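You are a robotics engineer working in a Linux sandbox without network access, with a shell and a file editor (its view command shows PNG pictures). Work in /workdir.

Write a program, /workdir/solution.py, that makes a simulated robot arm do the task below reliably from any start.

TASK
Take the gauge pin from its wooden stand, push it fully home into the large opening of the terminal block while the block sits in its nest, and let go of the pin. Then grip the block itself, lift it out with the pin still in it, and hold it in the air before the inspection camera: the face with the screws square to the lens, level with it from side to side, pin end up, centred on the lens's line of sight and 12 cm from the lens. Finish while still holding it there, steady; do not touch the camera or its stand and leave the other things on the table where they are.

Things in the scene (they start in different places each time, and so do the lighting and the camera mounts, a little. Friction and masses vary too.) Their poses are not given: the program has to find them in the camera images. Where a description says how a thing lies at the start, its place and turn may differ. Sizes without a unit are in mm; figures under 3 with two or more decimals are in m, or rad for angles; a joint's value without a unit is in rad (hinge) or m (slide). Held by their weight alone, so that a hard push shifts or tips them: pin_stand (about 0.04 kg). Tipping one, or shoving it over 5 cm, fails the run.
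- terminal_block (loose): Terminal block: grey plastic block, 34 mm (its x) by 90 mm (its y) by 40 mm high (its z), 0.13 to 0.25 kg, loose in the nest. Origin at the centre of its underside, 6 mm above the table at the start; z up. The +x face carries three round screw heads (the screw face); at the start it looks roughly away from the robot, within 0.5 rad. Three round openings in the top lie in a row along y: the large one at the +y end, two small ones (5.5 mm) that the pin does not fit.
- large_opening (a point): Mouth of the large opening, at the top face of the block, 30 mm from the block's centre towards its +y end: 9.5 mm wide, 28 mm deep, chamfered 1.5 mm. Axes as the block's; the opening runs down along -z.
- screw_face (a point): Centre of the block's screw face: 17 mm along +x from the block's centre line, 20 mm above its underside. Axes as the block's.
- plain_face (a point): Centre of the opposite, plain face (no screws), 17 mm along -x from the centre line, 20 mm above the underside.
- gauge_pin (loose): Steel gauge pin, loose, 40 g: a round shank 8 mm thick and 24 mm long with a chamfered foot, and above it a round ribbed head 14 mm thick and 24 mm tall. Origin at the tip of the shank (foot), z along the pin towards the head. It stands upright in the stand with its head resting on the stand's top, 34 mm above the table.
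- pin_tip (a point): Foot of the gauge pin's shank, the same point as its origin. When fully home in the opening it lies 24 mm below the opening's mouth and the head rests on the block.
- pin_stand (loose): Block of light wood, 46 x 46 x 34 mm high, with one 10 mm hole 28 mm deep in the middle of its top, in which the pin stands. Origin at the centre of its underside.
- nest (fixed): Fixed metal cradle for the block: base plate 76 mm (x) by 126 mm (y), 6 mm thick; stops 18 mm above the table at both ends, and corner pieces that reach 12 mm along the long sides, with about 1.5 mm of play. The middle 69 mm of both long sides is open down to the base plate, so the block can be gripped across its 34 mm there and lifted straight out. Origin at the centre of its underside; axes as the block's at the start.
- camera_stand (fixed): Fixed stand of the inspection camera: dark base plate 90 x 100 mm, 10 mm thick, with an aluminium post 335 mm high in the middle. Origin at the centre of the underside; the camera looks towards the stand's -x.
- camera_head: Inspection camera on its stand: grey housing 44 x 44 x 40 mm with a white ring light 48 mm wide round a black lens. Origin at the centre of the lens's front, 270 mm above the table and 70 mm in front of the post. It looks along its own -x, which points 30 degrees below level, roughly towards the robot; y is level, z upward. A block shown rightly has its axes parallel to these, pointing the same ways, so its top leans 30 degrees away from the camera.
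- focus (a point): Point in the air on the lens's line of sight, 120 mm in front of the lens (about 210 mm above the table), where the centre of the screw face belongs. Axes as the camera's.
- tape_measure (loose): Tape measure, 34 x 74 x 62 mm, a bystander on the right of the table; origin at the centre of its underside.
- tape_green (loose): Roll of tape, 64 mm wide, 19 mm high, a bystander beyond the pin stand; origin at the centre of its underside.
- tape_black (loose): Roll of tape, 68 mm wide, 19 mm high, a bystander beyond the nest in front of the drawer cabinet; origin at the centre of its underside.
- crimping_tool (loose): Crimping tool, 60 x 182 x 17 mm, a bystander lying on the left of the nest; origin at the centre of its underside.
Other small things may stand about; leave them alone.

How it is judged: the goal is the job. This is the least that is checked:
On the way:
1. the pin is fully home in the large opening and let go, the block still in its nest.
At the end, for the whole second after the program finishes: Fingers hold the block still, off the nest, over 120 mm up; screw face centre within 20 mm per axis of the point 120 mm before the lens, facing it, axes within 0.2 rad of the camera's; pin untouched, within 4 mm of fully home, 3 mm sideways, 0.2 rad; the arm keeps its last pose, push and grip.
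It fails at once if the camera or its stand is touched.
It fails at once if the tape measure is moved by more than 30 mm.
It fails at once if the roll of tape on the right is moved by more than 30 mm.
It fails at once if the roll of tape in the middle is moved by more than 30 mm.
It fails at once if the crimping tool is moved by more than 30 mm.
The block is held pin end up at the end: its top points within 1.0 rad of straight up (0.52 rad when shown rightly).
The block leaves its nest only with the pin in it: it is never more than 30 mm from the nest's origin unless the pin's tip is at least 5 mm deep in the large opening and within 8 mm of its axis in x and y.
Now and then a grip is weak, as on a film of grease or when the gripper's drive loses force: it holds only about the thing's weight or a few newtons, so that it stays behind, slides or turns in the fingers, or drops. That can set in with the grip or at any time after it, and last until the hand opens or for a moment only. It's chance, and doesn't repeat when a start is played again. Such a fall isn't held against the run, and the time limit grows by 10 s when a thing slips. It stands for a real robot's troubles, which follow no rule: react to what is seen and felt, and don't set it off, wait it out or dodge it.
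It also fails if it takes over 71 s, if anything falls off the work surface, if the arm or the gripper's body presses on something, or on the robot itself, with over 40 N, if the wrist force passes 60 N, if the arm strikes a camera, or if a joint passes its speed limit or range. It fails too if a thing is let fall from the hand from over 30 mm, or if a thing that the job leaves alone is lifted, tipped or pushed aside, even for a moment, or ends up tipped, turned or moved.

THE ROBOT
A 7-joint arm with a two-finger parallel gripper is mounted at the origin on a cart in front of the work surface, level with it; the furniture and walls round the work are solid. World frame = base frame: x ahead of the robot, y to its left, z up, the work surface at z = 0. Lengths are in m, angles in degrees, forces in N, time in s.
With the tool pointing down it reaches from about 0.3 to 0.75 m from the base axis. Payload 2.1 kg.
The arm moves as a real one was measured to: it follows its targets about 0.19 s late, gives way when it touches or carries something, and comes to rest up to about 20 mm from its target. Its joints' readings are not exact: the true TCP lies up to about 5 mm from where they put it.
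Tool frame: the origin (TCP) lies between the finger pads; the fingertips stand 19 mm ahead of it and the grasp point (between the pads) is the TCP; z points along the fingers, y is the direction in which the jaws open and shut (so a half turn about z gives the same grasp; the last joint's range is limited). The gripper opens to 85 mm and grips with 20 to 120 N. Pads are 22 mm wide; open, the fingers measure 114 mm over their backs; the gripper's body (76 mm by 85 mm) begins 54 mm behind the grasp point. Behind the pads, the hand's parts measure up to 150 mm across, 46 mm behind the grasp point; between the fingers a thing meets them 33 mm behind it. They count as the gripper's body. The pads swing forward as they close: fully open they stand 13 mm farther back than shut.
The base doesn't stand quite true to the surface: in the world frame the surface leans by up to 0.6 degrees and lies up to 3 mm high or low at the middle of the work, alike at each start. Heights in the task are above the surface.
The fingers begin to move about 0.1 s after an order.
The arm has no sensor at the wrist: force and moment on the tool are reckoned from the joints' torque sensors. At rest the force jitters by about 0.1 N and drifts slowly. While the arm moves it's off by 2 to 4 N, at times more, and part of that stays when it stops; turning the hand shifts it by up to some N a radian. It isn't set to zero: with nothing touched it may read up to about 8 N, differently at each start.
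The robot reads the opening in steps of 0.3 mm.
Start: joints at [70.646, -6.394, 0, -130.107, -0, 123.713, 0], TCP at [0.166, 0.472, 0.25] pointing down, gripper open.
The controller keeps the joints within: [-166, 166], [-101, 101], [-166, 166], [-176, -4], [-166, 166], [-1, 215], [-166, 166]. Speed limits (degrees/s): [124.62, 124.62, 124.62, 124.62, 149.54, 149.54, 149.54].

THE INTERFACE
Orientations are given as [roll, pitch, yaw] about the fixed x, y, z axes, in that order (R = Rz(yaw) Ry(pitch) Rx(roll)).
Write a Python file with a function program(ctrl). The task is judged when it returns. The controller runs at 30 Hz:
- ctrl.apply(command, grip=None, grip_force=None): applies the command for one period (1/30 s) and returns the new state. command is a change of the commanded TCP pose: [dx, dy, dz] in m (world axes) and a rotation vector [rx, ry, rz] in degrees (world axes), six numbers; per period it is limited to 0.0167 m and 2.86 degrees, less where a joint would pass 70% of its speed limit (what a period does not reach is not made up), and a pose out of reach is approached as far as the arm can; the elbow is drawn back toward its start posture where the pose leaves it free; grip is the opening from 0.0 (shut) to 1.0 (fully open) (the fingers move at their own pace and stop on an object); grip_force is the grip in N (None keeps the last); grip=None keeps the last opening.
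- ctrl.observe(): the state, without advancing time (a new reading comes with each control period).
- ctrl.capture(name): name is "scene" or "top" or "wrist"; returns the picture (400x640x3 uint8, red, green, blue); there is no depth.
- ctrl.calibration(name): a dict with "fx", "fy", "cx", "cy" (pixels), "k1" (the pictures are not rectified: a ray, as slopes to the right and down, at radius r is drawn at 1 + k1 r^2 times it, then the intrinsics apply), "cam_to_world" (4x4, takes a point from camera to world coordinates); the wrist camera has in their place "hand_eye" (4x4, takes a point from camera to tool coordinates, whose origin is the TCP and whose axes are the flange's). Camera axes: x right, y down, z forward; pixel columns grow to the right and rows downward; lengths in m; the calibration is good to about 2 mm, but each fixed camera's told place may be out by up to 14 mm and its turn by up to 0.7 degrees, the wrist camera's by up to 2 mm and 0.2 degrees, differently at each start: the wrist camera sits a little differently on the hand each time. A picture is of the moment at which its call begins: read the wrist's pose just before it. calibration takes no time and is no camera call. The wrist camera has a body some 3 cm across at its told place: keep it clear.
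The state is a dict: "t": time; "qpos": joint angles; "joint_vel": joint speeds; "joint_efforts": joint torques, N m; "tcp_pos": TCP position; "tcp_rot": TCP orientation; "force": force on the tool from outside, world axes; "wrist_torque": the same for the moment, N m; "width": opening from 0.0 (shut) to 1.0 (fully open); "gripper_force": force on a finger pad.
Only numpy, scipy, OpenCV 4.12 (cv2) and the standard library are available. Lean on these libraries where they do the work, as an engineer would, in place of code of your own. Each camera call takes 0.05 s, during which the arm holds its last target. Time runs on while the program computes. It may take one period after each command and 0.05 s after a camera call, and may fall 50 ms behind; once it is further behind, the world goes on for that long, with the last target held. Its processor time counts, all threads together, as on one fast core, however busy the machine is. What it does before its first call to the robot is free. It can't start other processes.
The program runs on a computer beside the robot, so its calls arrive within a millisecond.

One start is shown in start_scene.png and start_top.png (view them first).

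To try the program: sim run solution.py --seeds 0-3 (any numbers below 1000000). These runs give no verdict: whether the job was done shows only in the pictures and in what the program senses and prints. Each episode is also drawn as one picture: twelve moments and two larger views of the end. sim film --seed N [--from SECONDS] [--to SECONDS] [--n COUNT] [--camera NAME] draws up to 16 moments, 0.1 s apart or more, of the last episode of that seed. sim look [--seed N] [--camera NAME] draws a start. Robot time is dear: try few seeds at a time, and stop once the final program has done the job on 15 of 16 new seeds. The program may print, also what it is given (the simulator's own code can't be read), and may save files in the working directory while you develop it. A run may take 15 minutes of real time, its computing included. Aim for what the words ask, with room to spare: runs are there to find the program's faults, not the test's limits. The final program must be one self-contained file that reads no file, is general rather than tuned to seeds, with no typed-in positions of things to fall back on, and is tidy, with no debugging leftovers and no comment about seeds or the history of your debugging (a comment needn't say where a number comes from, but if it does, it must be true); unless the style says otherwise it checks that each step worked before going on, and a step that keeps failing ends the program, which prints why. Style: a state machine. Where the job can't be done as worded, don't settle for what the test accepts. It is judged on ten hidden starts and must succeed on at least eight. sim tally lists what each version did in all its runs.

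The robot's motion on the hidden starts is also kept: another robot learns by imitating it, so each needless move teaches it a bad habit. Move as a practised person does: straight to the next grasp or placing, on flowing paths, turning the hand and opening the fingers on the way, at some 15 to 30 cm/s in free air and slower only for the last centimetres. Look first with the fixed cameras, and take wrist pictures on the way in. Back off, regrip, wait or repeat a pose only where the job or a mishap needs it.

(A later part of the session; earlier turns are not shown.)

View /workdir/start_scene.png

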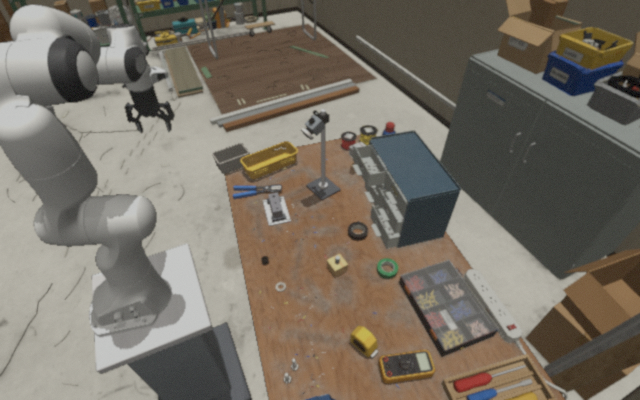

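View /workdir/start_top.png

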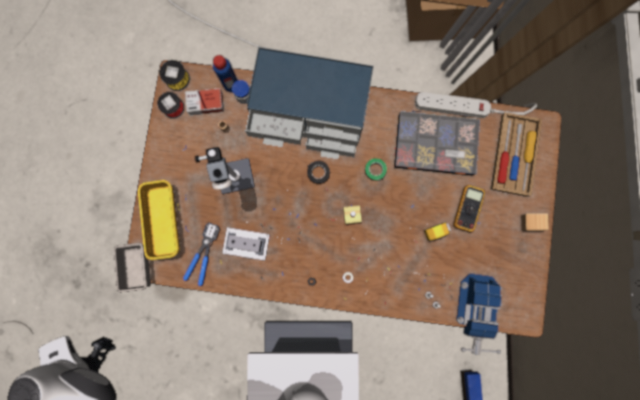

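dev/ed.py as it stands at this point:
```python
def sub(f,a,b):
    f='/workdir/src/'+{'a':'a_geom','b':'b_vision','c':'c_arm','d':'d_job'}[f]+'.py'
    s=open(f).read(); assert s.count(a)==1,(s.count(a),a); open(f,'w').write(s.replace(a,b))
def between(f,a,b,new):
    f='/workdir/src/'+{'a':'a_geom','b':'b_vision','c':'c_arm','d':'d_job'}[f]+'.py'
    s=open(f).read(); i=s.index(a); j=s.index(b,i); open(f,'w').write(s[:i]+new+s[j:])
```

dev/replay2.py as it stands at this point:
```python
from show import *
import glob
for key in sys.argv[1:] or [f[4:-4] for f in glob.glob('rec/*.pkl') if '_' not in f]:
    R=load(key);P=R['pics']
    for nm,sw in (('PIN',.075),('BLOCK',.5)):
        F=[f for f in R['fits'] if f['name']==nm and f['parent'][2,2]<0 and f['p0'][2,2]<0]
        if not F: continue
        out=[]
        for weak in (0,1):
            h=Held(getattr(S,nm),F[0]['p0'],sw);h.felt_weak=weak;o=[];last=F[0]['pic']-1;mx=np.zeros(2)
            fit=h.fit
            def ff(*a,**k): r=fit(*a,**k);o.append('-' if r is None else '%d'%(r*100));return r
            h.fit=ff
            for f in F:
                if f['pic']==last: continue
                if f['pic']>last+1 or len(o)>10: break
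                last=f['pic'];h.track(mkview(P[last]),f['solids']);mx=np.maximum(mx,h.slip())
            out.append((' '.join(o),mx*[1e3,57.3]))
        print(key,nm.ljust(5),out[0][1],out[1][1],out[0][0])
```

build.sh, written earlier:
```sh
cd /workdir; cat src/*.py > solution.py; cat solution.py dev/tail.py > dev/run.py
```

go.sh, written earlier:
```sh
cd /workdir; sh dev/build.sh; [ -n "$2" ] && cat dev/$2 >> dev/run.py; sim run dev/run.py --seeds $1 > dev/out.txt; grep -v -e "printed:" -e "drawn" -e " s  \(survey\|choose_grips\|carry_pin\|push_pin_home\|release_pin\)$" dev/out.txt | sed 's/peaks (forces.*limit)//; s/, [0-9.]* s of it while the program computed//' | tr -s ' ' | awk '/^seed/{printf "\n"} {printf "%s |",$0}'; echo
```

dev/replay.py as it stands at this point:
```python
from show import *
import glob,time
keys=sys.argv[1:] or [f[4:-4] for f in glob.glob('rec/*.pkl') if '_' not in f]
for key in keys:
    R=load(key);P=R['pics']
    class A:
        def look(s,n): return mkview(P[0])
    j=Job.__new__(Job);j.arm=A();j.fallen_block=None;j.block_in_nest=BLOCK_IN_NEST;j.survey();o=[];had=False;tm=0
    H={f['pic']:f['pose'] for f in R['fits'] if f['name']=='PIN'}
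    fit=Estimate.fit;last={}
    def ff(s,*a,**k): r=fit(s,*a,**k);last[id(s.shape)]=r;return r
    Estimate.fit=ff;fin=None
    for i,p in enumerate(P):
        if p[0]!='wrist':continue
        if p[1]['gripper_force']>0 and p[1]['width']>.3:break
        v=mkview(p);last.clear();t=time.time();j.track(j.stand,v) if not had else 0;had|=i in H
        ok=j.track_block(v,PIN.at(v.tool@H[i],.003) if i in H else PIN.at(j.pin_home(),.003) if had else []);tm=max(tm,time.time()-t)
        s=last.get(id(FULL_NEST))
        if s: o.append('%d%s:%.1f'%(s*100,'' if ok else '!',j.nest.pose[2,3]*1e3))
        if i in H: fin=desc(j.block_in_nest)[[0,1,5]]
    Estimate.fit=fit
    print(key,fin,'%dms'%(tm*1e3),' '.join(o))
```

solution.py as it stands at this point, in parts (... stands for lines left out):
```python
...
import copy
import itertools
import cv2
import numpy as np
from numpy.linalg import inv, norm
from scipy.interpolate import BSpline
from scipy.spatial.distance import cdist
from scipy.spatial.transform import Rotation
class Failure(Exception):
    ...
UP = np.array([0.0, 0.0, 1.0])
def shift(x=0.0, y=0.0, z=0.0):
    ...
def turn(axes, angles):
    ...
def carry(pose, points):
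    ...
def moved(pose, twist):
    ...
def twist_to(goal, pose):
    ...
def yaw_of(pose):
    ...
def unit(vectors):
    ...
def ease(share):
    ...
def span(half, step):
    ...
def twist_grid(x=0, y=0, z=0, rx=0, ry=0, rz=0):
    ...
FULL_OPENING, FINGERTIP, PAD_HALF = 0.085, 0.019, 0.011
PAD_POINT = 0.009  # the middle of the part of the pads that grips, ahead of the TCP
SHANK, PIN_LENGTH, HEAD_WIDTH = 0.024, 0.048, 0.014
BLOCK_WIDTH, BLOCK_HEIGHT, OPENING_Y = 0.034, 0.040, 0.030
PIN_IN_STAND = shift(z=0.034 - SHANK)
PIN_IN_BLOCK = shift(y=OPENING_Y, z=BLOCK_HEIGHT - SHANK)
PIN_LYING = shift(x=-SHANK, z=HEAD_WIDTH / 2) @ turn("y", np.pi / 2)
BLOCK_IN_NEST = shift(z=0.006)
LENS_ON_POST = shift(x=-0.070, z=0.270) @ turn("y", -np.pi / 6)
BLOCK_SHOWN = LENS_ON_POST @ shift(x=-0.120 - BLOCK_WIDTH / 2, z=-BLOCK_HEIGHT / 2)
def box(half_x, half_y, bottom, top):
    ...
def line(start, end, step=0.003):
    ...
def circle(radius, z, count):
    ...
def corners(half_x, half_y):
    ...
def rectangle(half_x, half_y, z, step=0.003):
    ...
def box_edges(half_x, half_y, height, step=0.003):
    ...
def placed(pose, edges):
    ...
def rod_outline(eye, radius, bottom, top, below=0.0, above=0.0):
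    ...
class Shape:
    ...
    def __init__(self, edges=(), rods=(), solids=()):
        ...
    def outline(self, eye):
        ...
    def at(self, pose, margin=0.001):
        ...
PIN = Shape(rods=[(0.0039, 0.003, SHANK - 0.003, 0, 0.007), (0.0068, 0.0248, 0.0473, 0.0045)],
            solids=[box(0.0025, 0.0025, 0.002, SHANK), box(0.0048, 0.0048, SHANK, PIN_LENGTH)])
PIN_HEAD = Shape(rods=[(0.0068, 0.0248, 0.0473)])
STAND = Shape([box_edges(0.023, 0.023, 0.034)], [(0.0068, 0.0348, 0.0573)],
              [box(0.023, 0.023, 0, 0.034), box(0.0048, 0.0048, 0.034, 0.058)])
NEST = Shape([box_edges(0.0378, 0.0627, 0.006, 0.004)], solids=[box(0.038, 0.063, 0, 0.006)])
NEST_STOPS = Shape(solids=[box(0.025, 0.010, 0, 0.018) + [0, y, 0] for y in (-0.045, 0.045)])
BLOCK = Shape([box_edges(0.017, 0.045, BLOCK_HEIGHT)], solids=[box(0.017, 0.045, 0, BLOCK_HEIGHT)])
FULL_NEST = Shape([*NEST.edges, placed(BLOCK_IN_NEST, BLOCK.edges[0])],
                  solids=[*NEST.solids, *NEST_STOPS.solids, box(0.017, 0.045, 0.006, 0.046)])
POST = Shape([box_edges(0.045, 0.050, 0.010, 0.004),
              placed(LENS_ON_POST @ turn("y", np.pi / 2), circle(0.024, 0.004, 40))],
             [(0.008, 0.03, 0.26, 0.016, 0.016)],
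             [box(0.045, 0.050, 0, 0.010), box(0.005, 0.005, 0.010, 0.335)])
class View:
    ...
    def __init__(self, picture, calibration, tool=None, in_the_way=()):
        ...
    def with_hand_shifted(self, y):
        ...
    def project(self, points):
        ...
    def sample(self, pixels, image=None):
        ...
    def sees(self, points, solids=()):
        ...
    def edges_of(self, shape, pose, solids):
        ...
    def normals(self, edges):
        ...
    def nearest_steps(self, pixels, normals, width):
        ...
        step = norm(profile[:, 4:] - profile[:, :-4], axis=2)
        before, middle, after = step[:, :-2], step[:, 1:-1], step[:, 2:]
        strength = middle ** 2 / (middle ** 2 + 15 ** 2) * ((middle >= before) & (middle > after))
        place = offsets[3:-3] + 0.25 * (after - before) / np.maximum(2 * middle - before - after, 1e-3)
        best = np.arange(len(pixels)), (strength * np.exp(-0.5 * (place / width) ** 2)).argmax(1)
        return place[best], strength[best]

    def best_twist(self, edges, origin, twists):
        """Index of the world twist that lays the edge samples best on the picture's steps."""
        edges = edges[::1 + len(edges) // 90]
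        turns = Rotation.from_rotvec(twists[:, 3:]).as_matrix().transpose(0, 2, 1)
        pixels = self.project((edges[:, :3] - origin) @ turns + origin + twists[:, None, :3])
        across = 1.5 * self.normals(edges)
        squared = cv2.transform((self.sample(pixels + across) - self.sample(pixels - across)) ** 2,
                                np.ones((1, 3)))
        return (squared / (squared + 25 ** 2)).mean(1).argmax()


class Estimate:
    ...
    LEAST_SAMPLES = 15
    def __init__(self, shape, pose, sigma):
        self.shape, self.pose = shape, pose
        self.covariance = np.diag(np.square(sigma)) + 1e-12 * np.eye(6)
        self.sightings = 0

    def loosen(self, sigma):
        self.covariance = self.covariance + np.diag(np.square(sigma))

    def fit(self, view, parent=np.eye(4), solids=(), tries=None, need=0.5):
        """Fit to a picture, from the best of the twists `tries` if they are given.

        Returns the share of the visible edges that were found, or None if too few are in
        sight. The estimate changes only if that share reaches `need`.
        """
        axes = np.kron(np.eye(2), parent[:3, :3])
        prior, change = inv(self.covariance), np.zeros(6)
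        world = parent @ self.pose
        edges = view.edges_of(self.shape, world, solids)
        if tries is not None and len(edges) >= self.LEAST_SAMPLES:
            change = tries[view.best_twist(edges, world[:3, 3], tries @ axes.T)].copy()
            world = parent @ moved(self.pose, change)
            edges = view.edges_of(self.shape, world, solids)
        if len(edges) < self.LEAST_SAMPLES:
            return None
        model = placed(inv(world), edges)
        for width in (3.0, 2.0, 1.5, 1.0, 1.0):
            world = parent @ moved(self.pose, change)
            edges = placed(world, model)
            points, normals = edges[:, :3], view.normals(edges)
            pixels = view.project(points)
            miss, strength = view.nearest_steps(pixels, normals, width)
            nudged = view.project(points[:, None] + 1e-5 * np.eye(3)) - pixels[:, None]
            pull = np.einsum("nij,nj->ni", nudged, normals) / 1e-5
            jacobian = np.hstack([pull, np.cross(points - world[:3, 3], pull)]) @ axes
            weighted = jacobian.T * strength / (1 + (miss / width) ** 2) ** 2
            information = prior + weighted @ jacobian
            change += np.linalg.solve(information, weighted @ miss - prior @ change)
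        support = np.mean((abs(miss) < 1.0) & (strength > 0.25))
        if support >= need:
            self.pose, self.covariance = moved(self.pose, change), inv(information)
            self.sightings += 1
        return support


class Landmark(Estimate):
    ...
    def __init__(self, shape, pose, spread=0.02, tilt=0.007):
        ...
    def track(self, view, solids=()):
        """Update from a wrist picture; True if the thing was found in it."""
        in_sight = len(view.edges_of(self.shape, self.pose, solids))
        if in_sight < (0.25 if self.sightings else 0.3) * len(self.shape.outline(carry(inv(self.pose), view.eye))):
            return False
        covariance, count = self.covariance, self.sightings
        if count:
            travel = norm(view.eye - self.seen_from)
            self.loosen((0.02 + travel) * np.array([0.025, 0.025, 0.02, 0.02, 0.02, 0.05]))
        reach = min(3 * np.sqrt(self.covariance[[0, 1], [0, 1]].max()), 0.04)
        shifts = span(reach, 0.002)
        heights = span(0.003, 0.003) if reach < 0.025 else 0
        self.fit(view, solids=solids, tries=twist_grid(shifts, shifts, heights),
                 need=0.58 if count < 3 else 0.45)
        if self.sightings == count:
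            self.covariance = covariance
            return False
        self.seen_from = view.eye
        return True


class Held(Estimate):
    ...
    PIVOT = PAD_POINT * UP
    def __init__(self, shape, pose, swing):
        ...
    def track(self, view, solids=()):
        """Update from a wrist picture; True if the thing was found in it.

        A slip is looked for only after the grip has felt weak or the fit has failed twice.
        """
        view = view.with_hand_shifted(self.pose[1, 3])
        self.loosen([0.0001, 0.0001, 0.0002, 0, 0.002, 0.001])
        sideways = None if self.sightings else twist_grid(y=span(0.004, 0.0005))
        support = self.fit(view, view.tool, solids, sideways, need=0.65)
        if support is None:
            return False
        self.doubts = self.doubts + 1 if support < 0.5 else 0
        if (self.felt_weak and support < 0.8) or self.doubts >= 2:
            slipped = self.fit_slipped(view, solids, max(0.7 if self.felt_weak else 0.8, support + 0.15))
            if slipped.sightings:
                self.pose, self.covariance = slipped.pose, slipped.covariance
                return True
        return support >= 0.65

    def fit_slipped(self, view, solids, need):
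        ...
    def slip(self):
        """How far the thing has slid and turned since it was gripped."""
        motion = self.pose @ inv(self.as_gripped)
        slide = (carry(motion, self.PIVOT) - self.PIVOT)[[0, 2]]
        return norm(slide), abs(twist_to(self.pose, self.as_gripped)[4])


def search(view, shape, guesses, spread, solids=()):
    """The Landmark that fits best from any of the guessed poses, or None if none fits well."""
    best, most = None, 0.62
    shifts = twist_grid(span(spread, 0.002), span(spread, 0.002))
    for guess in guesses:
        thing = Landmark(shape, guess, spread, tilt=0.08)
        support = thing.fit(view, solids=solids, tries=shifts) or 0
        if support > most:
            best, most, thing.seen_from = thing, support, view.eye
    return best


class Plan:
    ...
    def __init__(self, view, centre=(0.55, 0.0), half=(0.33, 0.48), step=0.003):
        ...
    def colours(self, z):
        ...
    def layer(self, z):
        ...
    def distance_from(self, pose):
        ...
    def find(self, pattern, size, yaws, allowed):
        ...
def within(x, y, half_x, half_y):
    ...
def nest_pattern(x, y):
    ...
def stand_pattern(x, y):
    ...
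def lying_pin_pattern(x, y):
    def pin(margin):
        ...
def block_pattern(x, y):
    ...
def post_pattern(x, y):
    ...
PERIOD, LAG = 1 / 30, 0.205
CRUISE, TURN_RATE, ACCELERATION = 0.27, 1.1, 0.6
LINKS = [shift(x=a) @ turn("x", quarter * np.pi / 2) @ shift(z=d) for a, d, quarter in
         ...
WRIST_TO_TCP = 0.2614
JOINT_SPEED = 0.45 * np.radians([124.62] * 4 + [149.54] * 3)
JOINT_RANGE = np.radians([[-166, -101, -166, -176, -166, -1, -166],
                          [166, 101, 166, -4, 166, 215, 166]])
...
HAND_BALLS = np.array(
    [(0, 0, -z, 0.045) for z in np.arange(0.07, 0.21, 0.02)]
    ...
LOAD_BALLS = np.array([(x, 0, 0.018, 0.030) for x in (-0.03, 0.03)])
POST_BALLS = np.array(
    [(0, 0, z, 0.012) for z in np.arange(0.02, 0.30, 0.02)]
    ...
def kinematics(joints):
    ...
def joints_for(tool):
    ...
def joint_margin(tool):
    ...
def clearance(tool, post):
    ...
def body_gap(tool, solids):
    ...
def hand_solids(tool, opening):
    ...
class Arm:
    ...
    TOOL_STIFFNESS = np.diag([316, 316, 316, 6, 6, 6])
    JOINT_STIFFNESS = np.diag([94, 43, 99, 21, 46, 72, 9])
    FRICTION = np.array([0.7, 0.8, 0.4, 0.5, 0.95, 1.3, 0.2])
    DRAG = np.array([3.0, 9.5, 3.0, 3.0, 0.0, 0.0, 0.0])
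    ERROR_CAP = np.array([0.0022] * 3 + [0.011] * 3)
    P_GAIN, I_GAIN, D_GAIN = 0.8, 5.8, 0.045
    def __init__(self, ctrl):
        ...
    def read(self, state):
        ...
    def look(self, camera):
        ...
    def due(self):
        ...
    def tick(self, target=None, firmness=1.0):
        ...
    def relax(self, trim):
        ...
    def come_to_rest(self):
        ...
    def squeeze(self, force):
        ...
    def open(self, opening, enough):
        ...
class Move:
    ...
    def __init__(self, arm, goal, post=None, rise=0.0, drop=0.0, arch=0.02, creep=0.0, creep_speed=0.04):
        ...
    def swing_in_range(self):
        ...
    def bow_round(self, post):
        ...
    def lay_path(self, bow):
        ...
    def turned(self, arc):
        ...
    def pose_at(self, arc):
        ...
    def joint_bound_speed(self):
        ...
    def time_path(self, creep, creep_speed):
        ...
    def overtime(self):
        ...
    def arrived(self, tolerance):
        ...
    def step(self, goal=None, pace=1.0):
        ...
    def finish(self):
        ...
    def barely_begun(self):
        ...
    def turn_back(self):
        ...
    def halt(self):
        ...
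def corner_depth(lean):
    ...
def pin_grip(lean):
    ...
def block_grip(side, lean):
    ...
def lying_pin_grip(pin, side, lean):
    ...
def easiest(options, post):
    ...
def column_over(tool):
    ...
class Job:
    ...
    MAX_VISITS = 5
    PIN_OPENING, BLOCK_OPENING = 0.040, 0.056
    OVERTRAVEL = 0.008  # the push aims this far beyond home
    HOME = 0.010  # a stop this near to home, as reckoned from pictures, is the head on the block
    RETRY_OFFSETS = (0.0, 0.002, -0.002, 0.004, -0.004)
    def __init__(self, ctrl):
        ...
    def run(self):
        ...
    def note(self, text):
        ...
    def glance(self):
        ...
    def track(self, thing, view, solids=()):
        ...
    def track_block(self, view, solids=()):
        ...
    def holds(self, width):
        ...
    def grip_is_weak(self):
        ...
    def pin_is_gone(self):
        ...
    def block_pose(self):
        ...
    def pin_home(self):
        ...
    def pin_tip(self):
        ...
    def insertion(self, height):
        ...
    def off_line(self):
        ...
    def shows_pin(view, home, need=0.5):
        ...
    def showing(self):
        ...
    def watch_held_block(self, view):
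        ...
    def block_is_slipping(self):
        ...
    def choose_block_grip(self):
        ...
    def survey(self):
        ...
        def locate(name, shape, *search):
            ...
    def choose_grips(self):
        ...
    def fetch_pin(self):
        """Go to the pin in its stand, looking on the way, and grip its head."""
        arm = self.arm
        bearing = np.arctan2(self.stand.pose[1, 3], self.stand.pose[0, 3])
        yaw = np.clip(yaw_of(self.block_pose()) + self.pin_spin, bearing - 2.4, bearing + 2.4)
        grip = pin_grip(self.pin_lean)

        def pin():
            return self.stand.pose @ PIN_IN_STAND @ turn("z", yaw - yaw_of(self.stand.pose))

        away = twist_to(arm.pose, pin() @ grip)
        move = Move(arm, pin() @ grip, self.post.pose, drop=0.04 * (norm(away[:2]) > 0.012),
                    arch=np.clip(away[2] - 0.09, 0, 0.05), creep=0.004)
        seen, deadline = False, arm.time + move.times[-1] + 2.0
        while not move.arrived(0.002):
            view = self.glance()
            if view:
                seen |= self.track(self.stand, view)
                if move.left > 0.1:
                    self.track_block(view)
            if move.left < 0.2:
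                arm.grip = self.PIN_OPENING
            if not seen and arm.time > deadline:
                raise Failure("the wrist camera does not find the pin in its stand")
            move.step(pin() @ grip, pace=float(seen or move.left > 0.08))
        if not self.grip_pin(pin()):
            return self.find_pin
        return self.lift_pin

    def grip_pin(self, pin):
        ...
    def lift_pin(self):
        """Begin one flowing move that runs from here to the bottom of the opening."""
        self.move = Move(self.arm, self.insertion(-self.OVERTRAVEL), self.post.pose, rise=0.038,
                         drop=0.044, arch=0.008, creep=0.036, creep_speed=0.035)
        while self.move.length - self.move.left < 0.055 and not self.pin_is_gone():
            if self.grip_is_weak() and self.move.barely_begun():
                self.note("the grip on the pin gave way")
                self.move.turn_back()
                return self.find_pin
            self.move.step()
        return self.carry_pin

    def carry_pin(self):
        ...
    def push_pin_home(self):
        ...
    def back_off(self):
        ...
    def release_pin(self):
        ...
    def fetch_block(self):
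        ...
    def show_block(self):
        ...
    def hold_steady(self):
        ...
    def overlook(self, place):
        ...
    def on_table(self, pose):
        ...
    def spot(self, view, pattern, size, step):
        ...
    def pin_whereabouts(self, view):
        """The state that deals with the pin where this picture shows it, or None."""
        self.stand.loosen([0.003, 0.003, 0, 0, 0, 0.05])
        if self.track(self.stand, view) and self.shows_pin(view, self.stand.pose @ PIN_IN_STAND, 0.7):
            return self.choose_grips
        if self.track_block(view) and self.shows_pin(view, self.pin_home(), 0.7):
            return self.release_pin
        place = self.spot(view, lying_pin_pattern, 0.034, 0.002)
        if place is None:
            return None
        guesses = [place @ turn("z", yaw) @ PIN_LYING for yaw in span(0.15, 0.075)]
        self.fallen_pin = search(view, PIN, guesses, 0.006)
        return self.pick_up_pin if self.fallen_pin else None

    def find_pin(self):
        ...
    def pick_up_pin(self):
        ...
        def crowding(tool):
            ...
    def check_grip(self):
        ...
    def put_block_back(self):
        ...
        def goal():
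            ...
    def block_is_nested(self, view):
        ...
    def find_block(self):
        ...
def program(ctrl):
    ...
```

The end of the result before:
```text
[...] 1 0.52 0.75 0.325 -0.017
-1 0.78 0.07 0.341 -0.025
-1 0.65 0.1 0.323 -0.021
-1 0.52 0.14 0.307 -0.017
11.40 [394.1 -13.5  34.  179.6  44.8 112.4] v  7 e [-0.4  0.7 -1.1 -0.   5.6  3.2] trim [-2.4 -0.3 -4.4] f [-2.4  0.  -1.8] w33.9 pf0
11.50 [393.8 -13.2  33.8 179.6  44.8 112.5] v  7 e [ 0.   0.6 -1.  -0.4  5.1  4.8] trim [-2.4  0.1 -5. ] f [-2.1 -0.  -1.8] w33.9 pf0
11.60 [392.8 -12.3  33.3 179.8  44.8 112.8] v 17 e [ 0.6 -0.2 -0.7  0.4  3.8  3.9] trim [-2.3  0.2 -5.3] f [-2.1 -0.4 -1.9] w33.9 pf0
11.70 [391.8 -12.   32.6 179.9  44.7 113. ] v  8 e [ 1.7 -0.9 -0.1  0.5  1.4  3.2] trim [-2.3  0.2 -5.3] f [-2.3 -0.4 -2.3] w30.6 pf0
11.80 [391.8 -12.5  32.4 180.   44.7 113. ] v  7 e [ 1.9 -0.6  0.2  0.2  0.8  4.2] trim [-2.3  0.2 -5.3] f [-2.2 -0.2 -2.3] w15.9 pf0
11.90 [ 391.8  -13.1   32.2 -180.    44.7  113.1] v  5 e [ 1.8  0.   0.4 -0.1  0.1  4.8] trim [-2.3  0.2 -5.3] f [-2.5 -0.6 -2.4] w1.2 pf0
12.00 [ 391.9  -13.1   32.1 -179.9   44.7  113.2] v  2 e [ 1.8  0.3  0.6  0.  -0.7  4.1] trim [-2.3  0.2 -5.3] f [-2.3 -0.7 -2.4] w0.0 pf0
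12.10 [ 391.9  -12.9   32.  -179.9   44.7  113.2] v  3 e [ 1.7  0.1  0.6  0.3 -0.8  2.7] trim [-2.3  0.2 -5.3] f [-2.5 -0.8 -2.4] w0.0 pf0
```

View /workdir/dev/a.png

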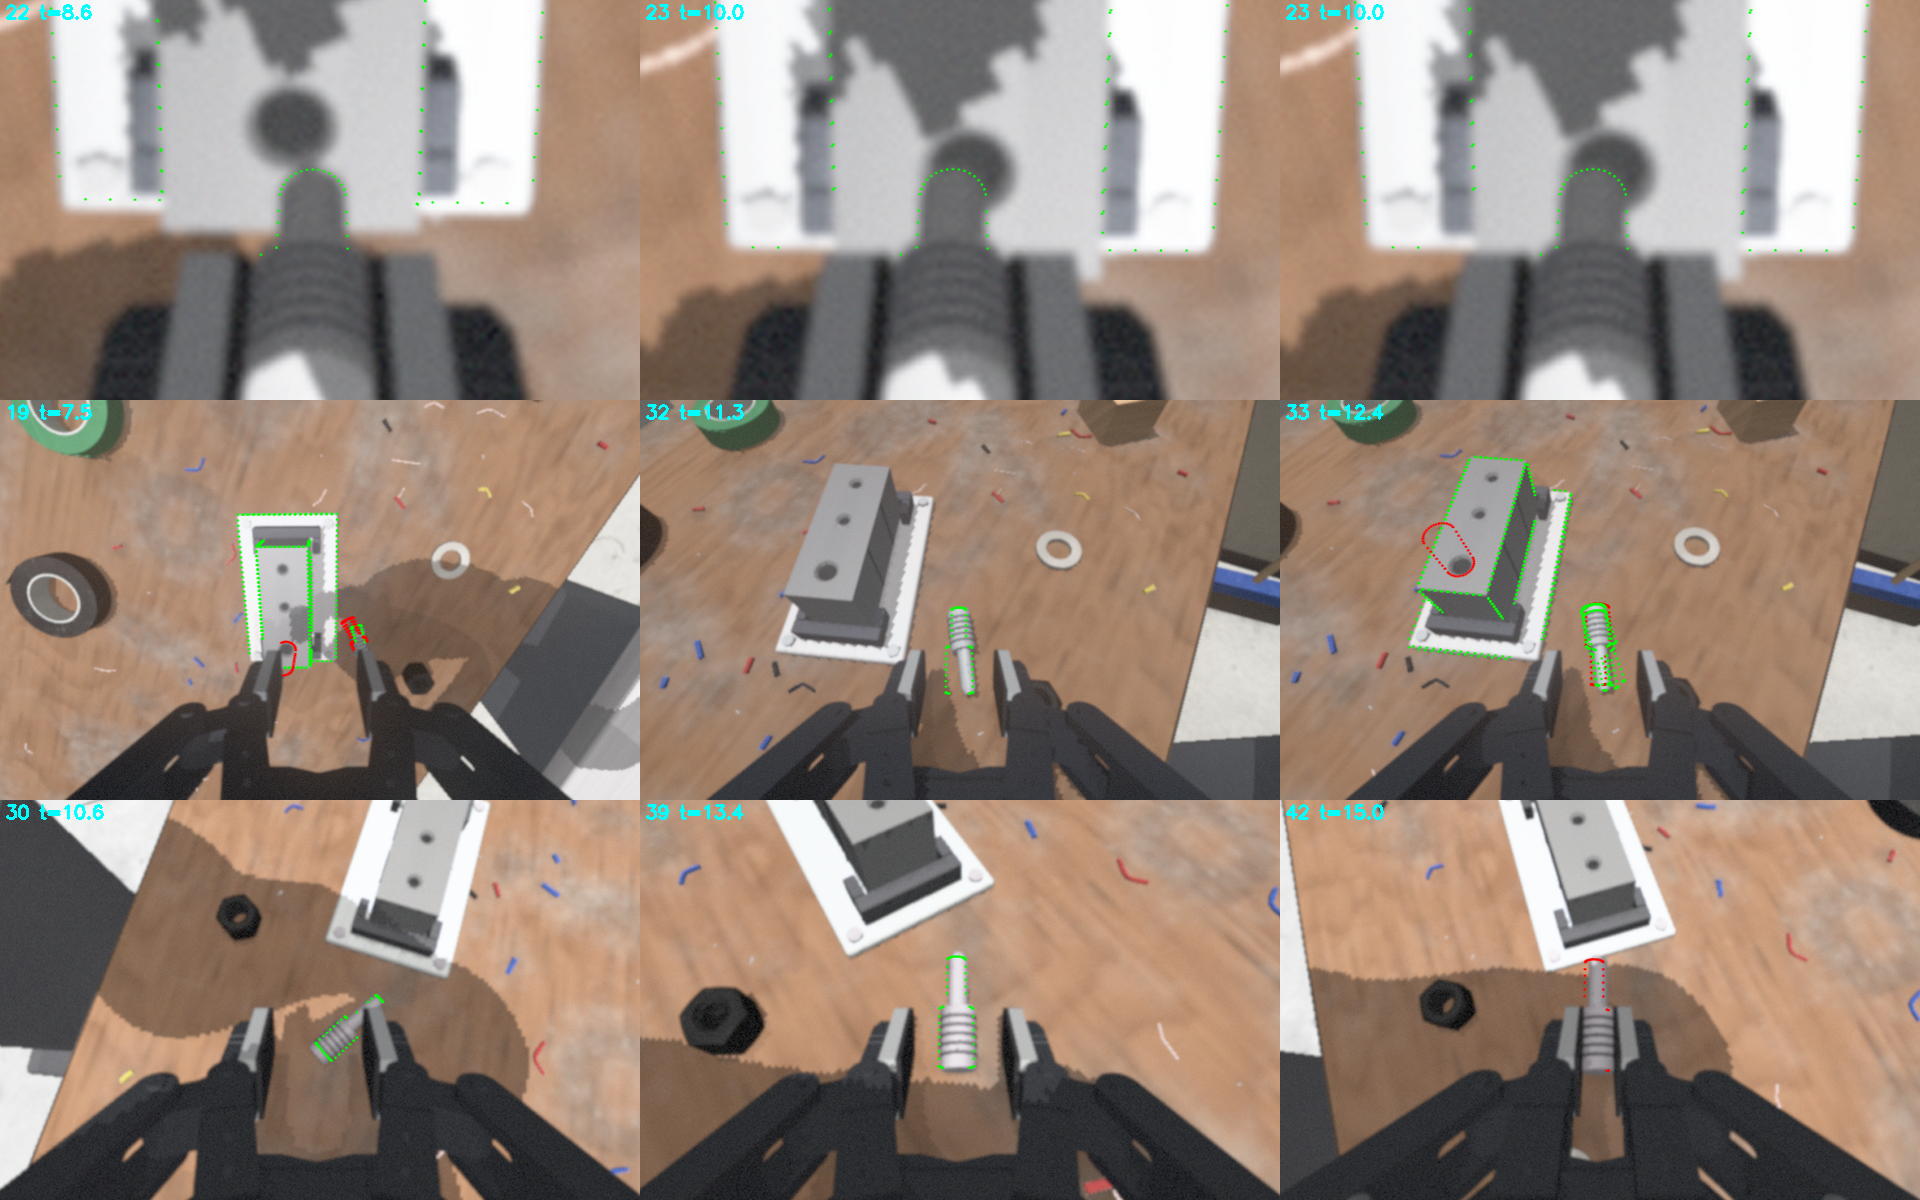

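```bash
cd /workdir/dev; python3 - <<'E'
from ed import *
sub('b','''    def best_twist(self, edges, origin, twists):
        """Index of the world twist that lays the edge samples best on the picture's steps."""''','''    def rate_twists(self, edges, origin, twists):
        """How well each world twist lays the edge samples on the picture's colour steps."""''')
sub('b',".mean(1).argmax()",".mean(1)")
between('b',"    def fit(self, view","        for width in",'''    def fit(self, view, parent=np.eye(4), solids=(), tries=None, need=0.5):
        """Fit to a picture, from the present pose and from the most promising of the twists `tries`.

        Returns the share of the visible edges that were found, or None if too few are in
        sight. The estimate changes only if that share reaches `need`.
        """
        axes, world = np.kron(np.eye(2), parent[:3, :3]), parent @ self.pose
        edges = view.edges_of(self.shape, world, solids)
        if len(edges) < self.LEAST_SAMPLES:
            return None
        starts = [np.zeros(6)]
        if tries is not None:
            ratings = view.rate_twists(edges, world[:3, 3], tries @ axes.T)
            for _ in range(2):
                starts.append(tries[ratings.argmax()])
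                ratings[norm((tries - starts[-1])[:, :3], axis=1) < 0.0015] = 0
        support, change, information = max((self.converge(view, parent, solids, start) for start in starts),
                                           key=lambda result: result[0])
        if support >= need:
            self.pose, self.covariance = moved(self.pose, change), inv(information)
            self.sightings += 1
        return support

    def converge(self, view, parent, solids, start):
        """Pull the outline onto the nearest colour steps: (share found, twist, information)."""
        axes, prior, change = np.kron(np.eye(2), parent[:3, :3]), inv(self.covariance), start.copy()
        world = parent @ moved(self.pose, change)
        model = placed(inv(world), view.edges_of(self.shape, world, solids))
        if len(model) < self.LEAST_SAMPLES:
            return 0.0, change, prior
''')
sub('b','''        shifts = span(reach, 0.002)
        heights = span(0.003, 0.003) if reach < 0.025 else 0''','''        shifts = span(reach, np.clip(reach / 8, 0.0007, 0.002))
        heights = span(0.003, 0.003) if 0.01 < reach < 0.025 else 0''')
sub('b','''def search(view, shape, guesses, spread, solids=()):''','''def search(view, shape, guesses, spread):''')
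sub('b',"best, most = None, 0.62","best, most = None, 0.68")
sub('b','''        thing = Landmark(shape, guess, spread, tilt=0.08)
        support = thing.fit(view, solids=solids, tries=shifts) or 0
''','''        if view.sees(placed(guess, shape.outline(carry(inv(guess), view.eye)))[:, :3]).mean() < 0.8:
            continue
        thing = Landmark(shape, guess, spread, tilt=0.08)
        support = thing.fit(view, tries=shifts) or 0
''')
sub('d','[place @ turn("z", yaw) @ PIN_LYING for yaw in span(0.15, 0.075)]','[place @ turn("z", end + yaw) @ PIN_LYING for end in (0, np.pi) for yaw in span(0.15, 0.075)]')
sub('b',"        sideways = None if self.sightings else twist_grid(y=span(0.004, 0.0005))\n        support = self.fit(view, view.tool, solids, sideways,","        shoved = None if self.sightings else twist_grid(span(0.002, 0.001), span(0.004, 0.0005))\n        support = self.fit(view, view.tool, solids, shoved,")
sub('d','''            return self.find_pin
        options = {}
        for spin in span(3.0''','''            return self.find_pin
        self.held.loosen([0.0015, 0, 0.0015, 0, 0.03, 0])
        options = {}
        for spin in span(3.0''')
s=open('replay.py').read()
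s=s.replace("if s: o.append('%d%s:%.1f'%(s*100,'' if ok else '!',j.nest.pose[2,3]*1e3))","if s and had and len(o)<9: o.append('%d%s:%s'%(s*100,'' if ok else '!',','.join('%.1f'%(a*1e3%100) for a in j.pin_home()[:2,3])))")
open('replay.py','w').write(s)
E
sh build.sh; python3 replay.py; python3 replay2.py | awk '{print $1,$2,$3,$4,$5,$6,$7}' | paste - - -
```

```text
Traceback (most recent call last):
  File "/workdir/dev/replay.py", line 8, in <module>
    j=Job.__new__(Job);j.arm=A();j.fallen_block=None;j.block_in_nest=BLOCK_IN_NEST;j.survey();o=[];had=False;tm=0
                                                                                   ~~~~~~~~^^
  File "/workdir/solution.py", line 975, in survey
    self.nest = locate("nest", FULL_NEST, nest_pattern, 0.09, span(0.6, 0.1), plan.in_reach)
                ~~~~~~^^^^^^^^^^^^^^^^^^^^^^^^^^^^^^^^^^^^^^^^^^^^^^^^^^^^^^^^^^^^^^^^^^^^^^
  File "/workdir/solution.py", line 972, in locate
    rough.fit(plan.view, need=0.4)
    ~~~~~~~~~^^^^^^^^^^^^^^^^^^^^^
  File "/workdir/solution.py", line 272, in fit
    support, change, information = max((self.converge(view, parent, solids, start) for start in starts),
                                   ~~~^^^^^^^^^^^^^^^^^^^^^^^^^^^^^^^^^^^^^^^^^^^^^^^^^^^^^^^^^^^^^^^^^^
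  File "/workdir/solution.py", line 272, in <genexpr>
    support, change, information = max((self.converge(view, parent, solids, start) for start in starts),
                                        ~~~~~~~~~~~~~^^^^^^^^^^^^^^^^^^^^^^^^^^^^^
  File "/workdir/solution.py", line 299, in converge
    if support >= need:
                  ^^^^
NameError: name 'need' is not defined
Traceback (most recent call last):
  File "/workdir/dev/replay2.py", line 17, in <module>
    last=f['pic'];h.track(mkview(P[last]),f['solids']);mx=np.maximum(mx,h.slip())
                  ~~~~~~~^^^^^^^^^^^^^^^^^^^^^^^^^^^^^
  File "/workdir/solution.py", line 351, in track
    support = self.fit(view, view.tool, solids, shoved, need=0.65)
  File "/workdir/dev/replay2.py", line 12, in ff
    def ff(*a,**k): r=fit(*a,**k);o.append('-' if r is None else '%d'%(r*100));return r
                      ~~~^^^^^^^^
  File "/workdir/solution.py", line 272, in fit
    support, change, information = max((self.converge(view, parent, solids, start) for start in starts),
                                   ~~~^^^^^^^^^^^^^^^^^^^^^^^^^^^^^^^^^^^^^^^^^^^^^^^^^^^^^^^^^^^^^^^^^^
  File "/workdir/solution.py", line 272, in <genexpr>
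    support, change, information = max((self.converge(view, parent, solids, start) for start in starts),
                                        ~~~~~~~~~~~~~^^^^^^^^^^^^^^^^^^^^^^^^^^^^^
  File "/workdir/solution.py", line 299, in converge
    if support >= need:
                  ^^^^
NameError: name 'need' is not defined
```

```bash
cd /workdir && cat src/b_vision.py
```

```bash
cd /workdir && cat src/d_job.py
```

```bash
cd /workdir && cat src/a_geom.py src/c_arm.py; cat dev/go.sh dev/build.sh dev/ed.py; cat dev/plan.txt
```

```text


# ---------------------------------------------------------------- vision

class View:
    """One picture with the pose and the optics of its camera."""

    def __init__(self, picture, calibration, tool=None, in_the_way=()):
        self.image = picture.astype(np.float32)
        self.tool, self.in_the_way = tool, list(in_the_way)
        self.pose = (np.array(calibration["cam_to_world"]) if tool is None
                     else tool @ calibration["hand_eye"])
        self.eye = self.pose[:3, 3]
        self.focal = np.array([calibration["fx"], calibration["fy"]])
        self.centre = np.array([calibration["cx"], calibration["cy"]])
        self.k1 = calibration["k1"]

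    def with_hand_shifted(self, y):
        """The same picture, with the hand's parts moved along the jaws to where they appear."""
        view = copy.copy(self)
        view.in_the_way = [(pose @ shift(y=y), bounds) for pose, bounds in self.in_the_way]
        return view

    def project(self, points):
        local = (points - self.eye) @ self.pose[:3, :3]
        slope = local[..., :2] / np.maximum(local[..., 2:], 1e-3)
        squared = np.minimum(slope[..., :1] ** 2 + slope[..., 1:] ** 2, 4)
        return slope * (1 + self.k1 * squared) * self.focal + self.centre

    def sample(self, pixels, image=None):
        return cv2.remap(self.image if image is None else image, pixels.astype(np.float32),
                         None, cv2.INTER_LINEAR, borderMode=cv2.BORDER_REPLICATE)

    def sees(self, points, solids=()):
        """Which points lie inside the picture with no solid before them."""
        pixels = self.project(points)
        seen = np.all((pixels > 4) & (pixels < np.array(self.image.shape[1::-1]) - 5), axis=1)
        for pose, bounds in [*solids, *self.in_the_way]:
            eye = (self.eye - pose[:3, 3]) @ pose[:3, :3]
            cuts = (bounds - eye)[:, None] / ((points - self.eye) @ pose[:3, :3] + 1e-12)
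            enter, leave = cuts.min(0).max(1), cuts.max(0).min(1)
            seen &= (enter > leave) | (enter > 1) | (leave < 0)
        return seen

    def edges_of(self, shape, pose, solids):
        edges = placed(pose, shape.outline(carry(inv(pose), self.eye)))
        return edges[self.sees(edges[:, :3], [*solids, *shape.at(pose, -0.0003)])]

    def normals(self, edges):
        along = unit(self.project(edges[:, :3] + 1e-4 * edges[:, 3:]) - self.project(edges[:, :3]))
        return along[:, ::-1] * [1, -1]

    def nearest_steps(self, pixels, normals, width):
        """Distance along each normal to the best colour step near by, and its strength (0-1)."""
        offsets = span(6, 0.5)
        across = pixels[:, None] + offsets[:, None] * normals[:, None]
        along = normals[:, None, ::-1] * [1, -1]
        profile = sum(self.sample(across + k * along) for k in (-1, 0, 1)) / 3
        step = norm(profile[:, 4:] - profile[:, :-4], axis=2)
        before, middle, after = step[:, :-2], step[:, 1:-1], step[:, 2:]
        strength = middle ** 2 / (middle ** 2 + 15 ** 2) * ((middle >= before) & (middle > after))
        place = offsets[3:-3] + 0.25 * (after - before) / np.maximum(2 * middle - before - after, 1e-3)
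        best = np.arange(len(pixels)), (strength * np.exp(-0.5 * (place / width) ** 2)).argmax(1)
        return place[best], strength[best]

    def rate_twists(self, edges, origin, twists):
        """How well each world twist lays the edge samples on the picture's colour steps."""
        edges = edges[::1 + len(edges) // 90]
        turns = Rotation.from_rotvec(twists[:, 3:]).as_matrix().transpose(0, 2, 1)
        pixels = self.project((edges[:, :3] - origin) @ turns + origin + twists[:, None, :3])
        across = 1.5 * self.normals(edges)
        squared = cv2.transform((self.sample(pixels + across) - self.sample(pixels - across)) ** 2,
                                np.ones((1, 3)))
        return (squared / (squared + 25 ** 2)).mean(1)


class Estimate:
    """A pose in some parent frame, with its covariance, updated by fitting edges."""

    LEAST_SAMPLES = 15

    def __init__(self, shape, pose, sigma):
        self.shape, self.pose = shape, pose
        self.covariance = np.diag(np.square(sigma)) + 1e-12 * np.eye(6)
        self.sightings = 0

    def loosen(self, sigma):
        self.covariance = self.covariance + np.diag(np.square(sigma))

    def fit(self, view, parent=np.eye(4), solids=(), tries=None, need=0.5):
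        """Fit to a picture, from the present pose and from the most promising of the twists `tries`.

        Returns the share of the visible edges that were found, or None if too few are in
        sight. The estimate changes only if that share reaches `need`.
        """
        axes, world = np.kron(np.eye(2), parent[:3, :3]), parent @ self.pose
        edges = view.edges_of(self.shape, world, solids)
        if len(edges) < self.LEAST_SAMPLES:
            return None
        starts = [np.zeros(6)]
        if tries is not None:
            ratings = view.rate_twists(edges, world[:3, 3], tries @ axes.T)
            for _ in range(2):
                starts.append(tries[ratings.argmax()])
                ratings[norm((tries - starts[-1])[:, :3], axis=1) < 0.0015] = 0
        support, change, information = max((self.converge(view, parent, solids, start) for start in starts),
                                           key=lambda result: result[0])
        if support >= need:
            self.pose, self.covariance = moved(self.pose, change), inv(information)
            self.sightings += 1
        return support

    def converge(self, view, parent, solids, start):
        """Pull the outline onto the nearest colour steps: (share found, twist, information)."""
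        axes, prior, change = np.kron(np.eye(2), parent[:3, :3]), inv(self.covariance), start.copy()
        world = parent @ moved(self.pose, change)
        model = placed(inv(world), view.edges_of(self.shape, world, solids))
        if len(model) < self.LEAST_SAMPLES:
            return 0.0, change, prior
        for width in (3.0, 2.0, 1.5, 1.0, 1.0):
            world = parent @ moved(self.pose, change)
            edges = placed(world, model)
            points, normals = edges[:, :3], view.normals(edges)
            pixels = view.project(points)
            miss, strength = view.nearest_steps(pixels, normals, width)
            nudged = view.project(points[:, None] + 1e-5 * np.eye(3)) - pixels[:, None]
            pull = np.einsum("nij,nj->ni", nudged, normals) / 1e-5
            jacobian = np.hstack([pull, np.cross(points - world[:3, 3], pull)]) @ axes
            weighted = jacobian.T * strength / (1 + (miss / width) ** 2) ** 2
            information = prior + weighted @ jacobian
            change += np.linalg.solve(information, weighted @ miss - prior @ change)
        support = np.mean((abs(miss) < 1.0) & (strength > 0.25))
        if support >= need:
            self.pose, self.covariance = moved(self.pose, change), inv(information)
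            self.sightings += 1
        return support


class Landmark(Estimate):
    """A thing at rest on the table. The less certain the farther the hand has moved."""

    def __init__(self, shape, pose, spread=0.02, tilt=0.007):
        super().__init__(shape, pose, [spread, spread, 0.004, tilt, tilt, 0.05])
        self.first_guess, self.seen_from = pose, None

    def track(self, view, solids=()):
        """Update from a wrist picture; True if the thing was found in it."""
        in_sight = len(view.edges_of(self.shape, self.pose, solids))
        if in_sight < (0.25 if self.sightings else 0.3) * len(self.shape.outline(carry(inv(self.pose), view.eye))):
            return False
        covariance, count = self.covariance, self.sightings
        if count:
            travel = norm(view.eye - self.seen_from)
            self.loosen((0.02 + travel) * np.array([0.025, 0.025, 0.02, 0.02, 0.02, 0.05]))
        reach = min(3 * np.sqrt(self.covariance[[0, 1], [0, 1]].max()), 0.04)
        shifts = span(reach, np.clip(reach / 8, 0.0007, 0.002))
        heights = span(0.003, 0.003) if 0.01 < reach < 0.025 else 0
        self.fit(view, solids=solids, tries=twist_grid(shifts, shifts, heights),
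                 need=0.58 if count < 3 else 0.45)
        if self.sightings == count:
            self.covariance = covariance
            return False
        self.seen_from = view.eye
        return True


class Held(Estimate):
    """A thing between the pads, in tool axes. It can slide, or turn about the jaws' axis."""

    PIVOT = PAD_POINT * UP

    def __init__(self, shape, pose, swing):
        """`swing` is how far the thing's weight could turn it in a weak grip."""
        super().__init__(shape, pose, [0.0007, 0.002, 0.0005, 0.003, 0.007, 0.01])
        self.as_gripped, self.swing, self.felt_weak, self.doubts = pose, swing, False, 0

    def track(self, view, solids=()):
        """Update from a wrist picture; True if the thing was found in it.

        A slip is looked for only after the grip has felt weak or the fit has failed twice.
        """
        view = view.with_hand_shifted(self.pose[1, 3])
        self.loosen([0.0001, 0.0001, 0.0002, 0, 0.002, 0.001])
        shoved = None if self.sightings else twist_grid(span(0.002, 0.001), span(0.004, 0.0005))
        support = self.fit(view, view.tool, solids, shoved, need=0.65)
        if support is None:
            return False
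        self.doubts = self.doubts + 1 if support < 0.5 else 0
        if (self.felt_weak and support < 0.8) or self.doubts >= 2:
            slipped = self.fit_slipped(view, solids, max(0.7 if self.felt_weak else 0.8, support + 0.15))
            if slipped.sightings:
                self.pose, self.covariance = slipped.pose, slipped.covariance
                return True
        return support >= 0.65

    def fit_slipped(self, view, solids, need):
        """Fit afresh, letting the thing slide down and swing from where it was gripped."""
        start = shift(y=self.pose[1, 3] - self.as_gripped[1, 3]) @ self.as_gripped
        lever, downward = start[:3, 3] - self.PIVOT, unit(-view.tool[2, :3] * [1, 0, 1])
        tries = twist_grid(z=np.arange(-0.002, 0.021, 0.001), ry=span(self.swing, 0.025))
        tries[:, :3] = tries[:, 2:3] * downward + Rotation.from_rotvec(tries[:, 3:]).apply(lever) - lever
        slipped = Estimate(self.shape, start, [0.0007, 0.002, 0.0007, 0.003, 0, 0.01])
        for way in (0.01 * np.r_[downward, 0, 0, 0], self.swing / 3 * np.r_[np.cross([0, 1, 0], lever), 0, 1, 0]):
            slipped.covariance += np.outer(way, way)
        slipped.fit(view, view.tool, solids, tries, need)
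        return slipped

    def slip(self):
        """How far the thing has slid and turned since it was gripped."""
        motion = self.pose @ inv(self.as_gripped)
        slide = (carry(motion, self.PIVOT) - self.PIVOT)[[0, 2]]
        return norm(slide), abs(twist_to(self.pose, self.as_gripped)[4])


def search(view, shape, guesses, spread):
    """The Landmark that fits best from any of the guessed poses, or None if none fits well."""
    best, most = None, 0.68
    shifts = twist_grid(span(spread, 0.002), span(spread, 0.002))
    for guess in guesses:
        if view.sees(placed(guess, shape.outline(carry(inv(guess), view.eye)))[:, :3]).mean() < 0.8:
            continue
        thing = Landmark(shape, guess, spread, tilt=0.08)
        support = thing.fit(view, tries=shifts) or 0
        if support > most:
            best, most, thing.seen_from = thing, support, view.eye
    return best


class Plan:
    """Level maps of the table, drawn from one picture and searched with patterns.

    A pattern is a list of (height, map, where high, where low, weight); the maps are "grey"
    (lack of the table's warm colour) and "light" (brightness against the table's).
    """

    def __init__(self, view, centre=(0.55, 0.0), half=(0.33, 0.48), step=0.003):
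        self.view, self.step, self.maps = view, step, {}
        self.x, self.y = np.meshgrid(centre[0] + span(half[0], step), centre[1] + span(half[1], step),
                                     indexing="ij")
        self.in_reach = abs(np.hypot(self.x, self.y) - 0.53) < 0.24
        warmth, light = self.colours(0.0)
        self.table_warmth = np.percentile(warmth, 65)
        self.table_light = np.median(light[warmth > 0.7 * self.table_warmth])

    def colours(self, z):
        points = np.dstack([self.x, self.y, np.full_like(self.x, z)])
        red, green, blue = cv2.split(self.view.sample(self.view.project(points)))
        return (red - blue) / (red + blue + 10), np.log(green + 10)

    def layer(self, z):
        if z not in self.maps:
            warmth, light = self.colours(z)
            self.maps[z] = {"grey": np.clip(1.25 - 1.4 * warmth / self.table_warmth, 0, 1),
                            "light": np.clip((light - self.table_light) / 0.6, -1, 1)}
        return self.maps[z]

    def distance_from(self, pose):
        return np.hypot(self.x - pose[0, 3], self.y - pose[1, 3])

    def find(self, pattern, size, yaws, allowed):
        """The best pose of a pattern on the allowed part of the table, and its score."""
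        u, v = np.meshgrid(span(size, self.step), span(size, self.step), indexing="ij")
        scores = np.zeros((len(yaws), *self.x.shape), np.float32)
        for score, yaw in zip(scores, yaws):
            cos, sin = np.cos(yaw), np.sin(yaw)
            for z, name, high, low, weight in pattern(u * cos + v * sin, v * cos - u * sin):
                kernel = weight * (high / high.sum() - low / low.sum())
                score += cv2.filter2D(self.layer(z)[name], -1, kernel.astype(np.float32))
        scores *= allowed
        k, i, j = np.unravel_index(scores.argmax(), scores.shape)
        return shift(self.x[i, j], self.y[i, j]) @ turn("z", yaws[k]), scores[k, i, j]


def within(x, y, half_x, half_y):
    return (abs(x) < half_x) & (abs(y) < half_y)


def nest_pattern(x, y):
    plate = within(x, y, 0.038, 0.063)
    table = within(x, y, 0.050, 0.075) & ~plate
    return [(0.006, "grey", plate, table, 0.5),
            (0.006, "light", plate & ~within(x, y, 0.027, 0.055), table, 0.5)]


def stand_pattern(x, y):
    top, radius = within(x, y, 0.023, 0.023), np.hypot(x, y)
    table = within(x, y, 0.036, 0.036) & ~top
    return [(0.034, "light", top & (radius > 0.012), table, 0.6),
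            (0.050, "grey", radius < 0.007, top & (radius > 0.012), 0.5)]


def lying_pin_pattern(x, y):
    def pin(margin):
        return (within(x - 0.012, y, 0.012 + margin, 0.007 + margin)
                | within(x + 0.012, y, 0.012 + margin, 0.004 + margin))
    return [(0.007, "grey", pin(0), pin(0.008) & ~pin(0.001), 1.0)]


def block_pattern(x, y):
    top = within(x, y, 0.017, 0.045)
    return [(0.030, "grey", top, within(x, y, 0.035, 0.063) & ~within(x, y, 0.022, 0.050), 1.0)]


def post_pattern(x, y):
    plate, radius = within(x, y, 0.045, 0.050), np.hypot(x, y)
    table = within(x, y, 0.057, 0.062) & ~plate
    rim = plate & ~within(x, y, 0.025, 0.030)
    head = within(x + 0.030, y, 0.038, 0.020)
    beside_head = within(x + 0.030, y, 0.060, 0.038) & ~within(x + 0.030, y, 0.050, 0.027)
    return [(0.010, "grey", rim, table, 0.5), (0.010, "light", table, rim, 0.2),
            (0.305, "grey", head, beside_head, 0.4),
            (0.335, "light", radius < 0.006, (radius > 0.009) & (radius < 0.015), 0.15)]
```

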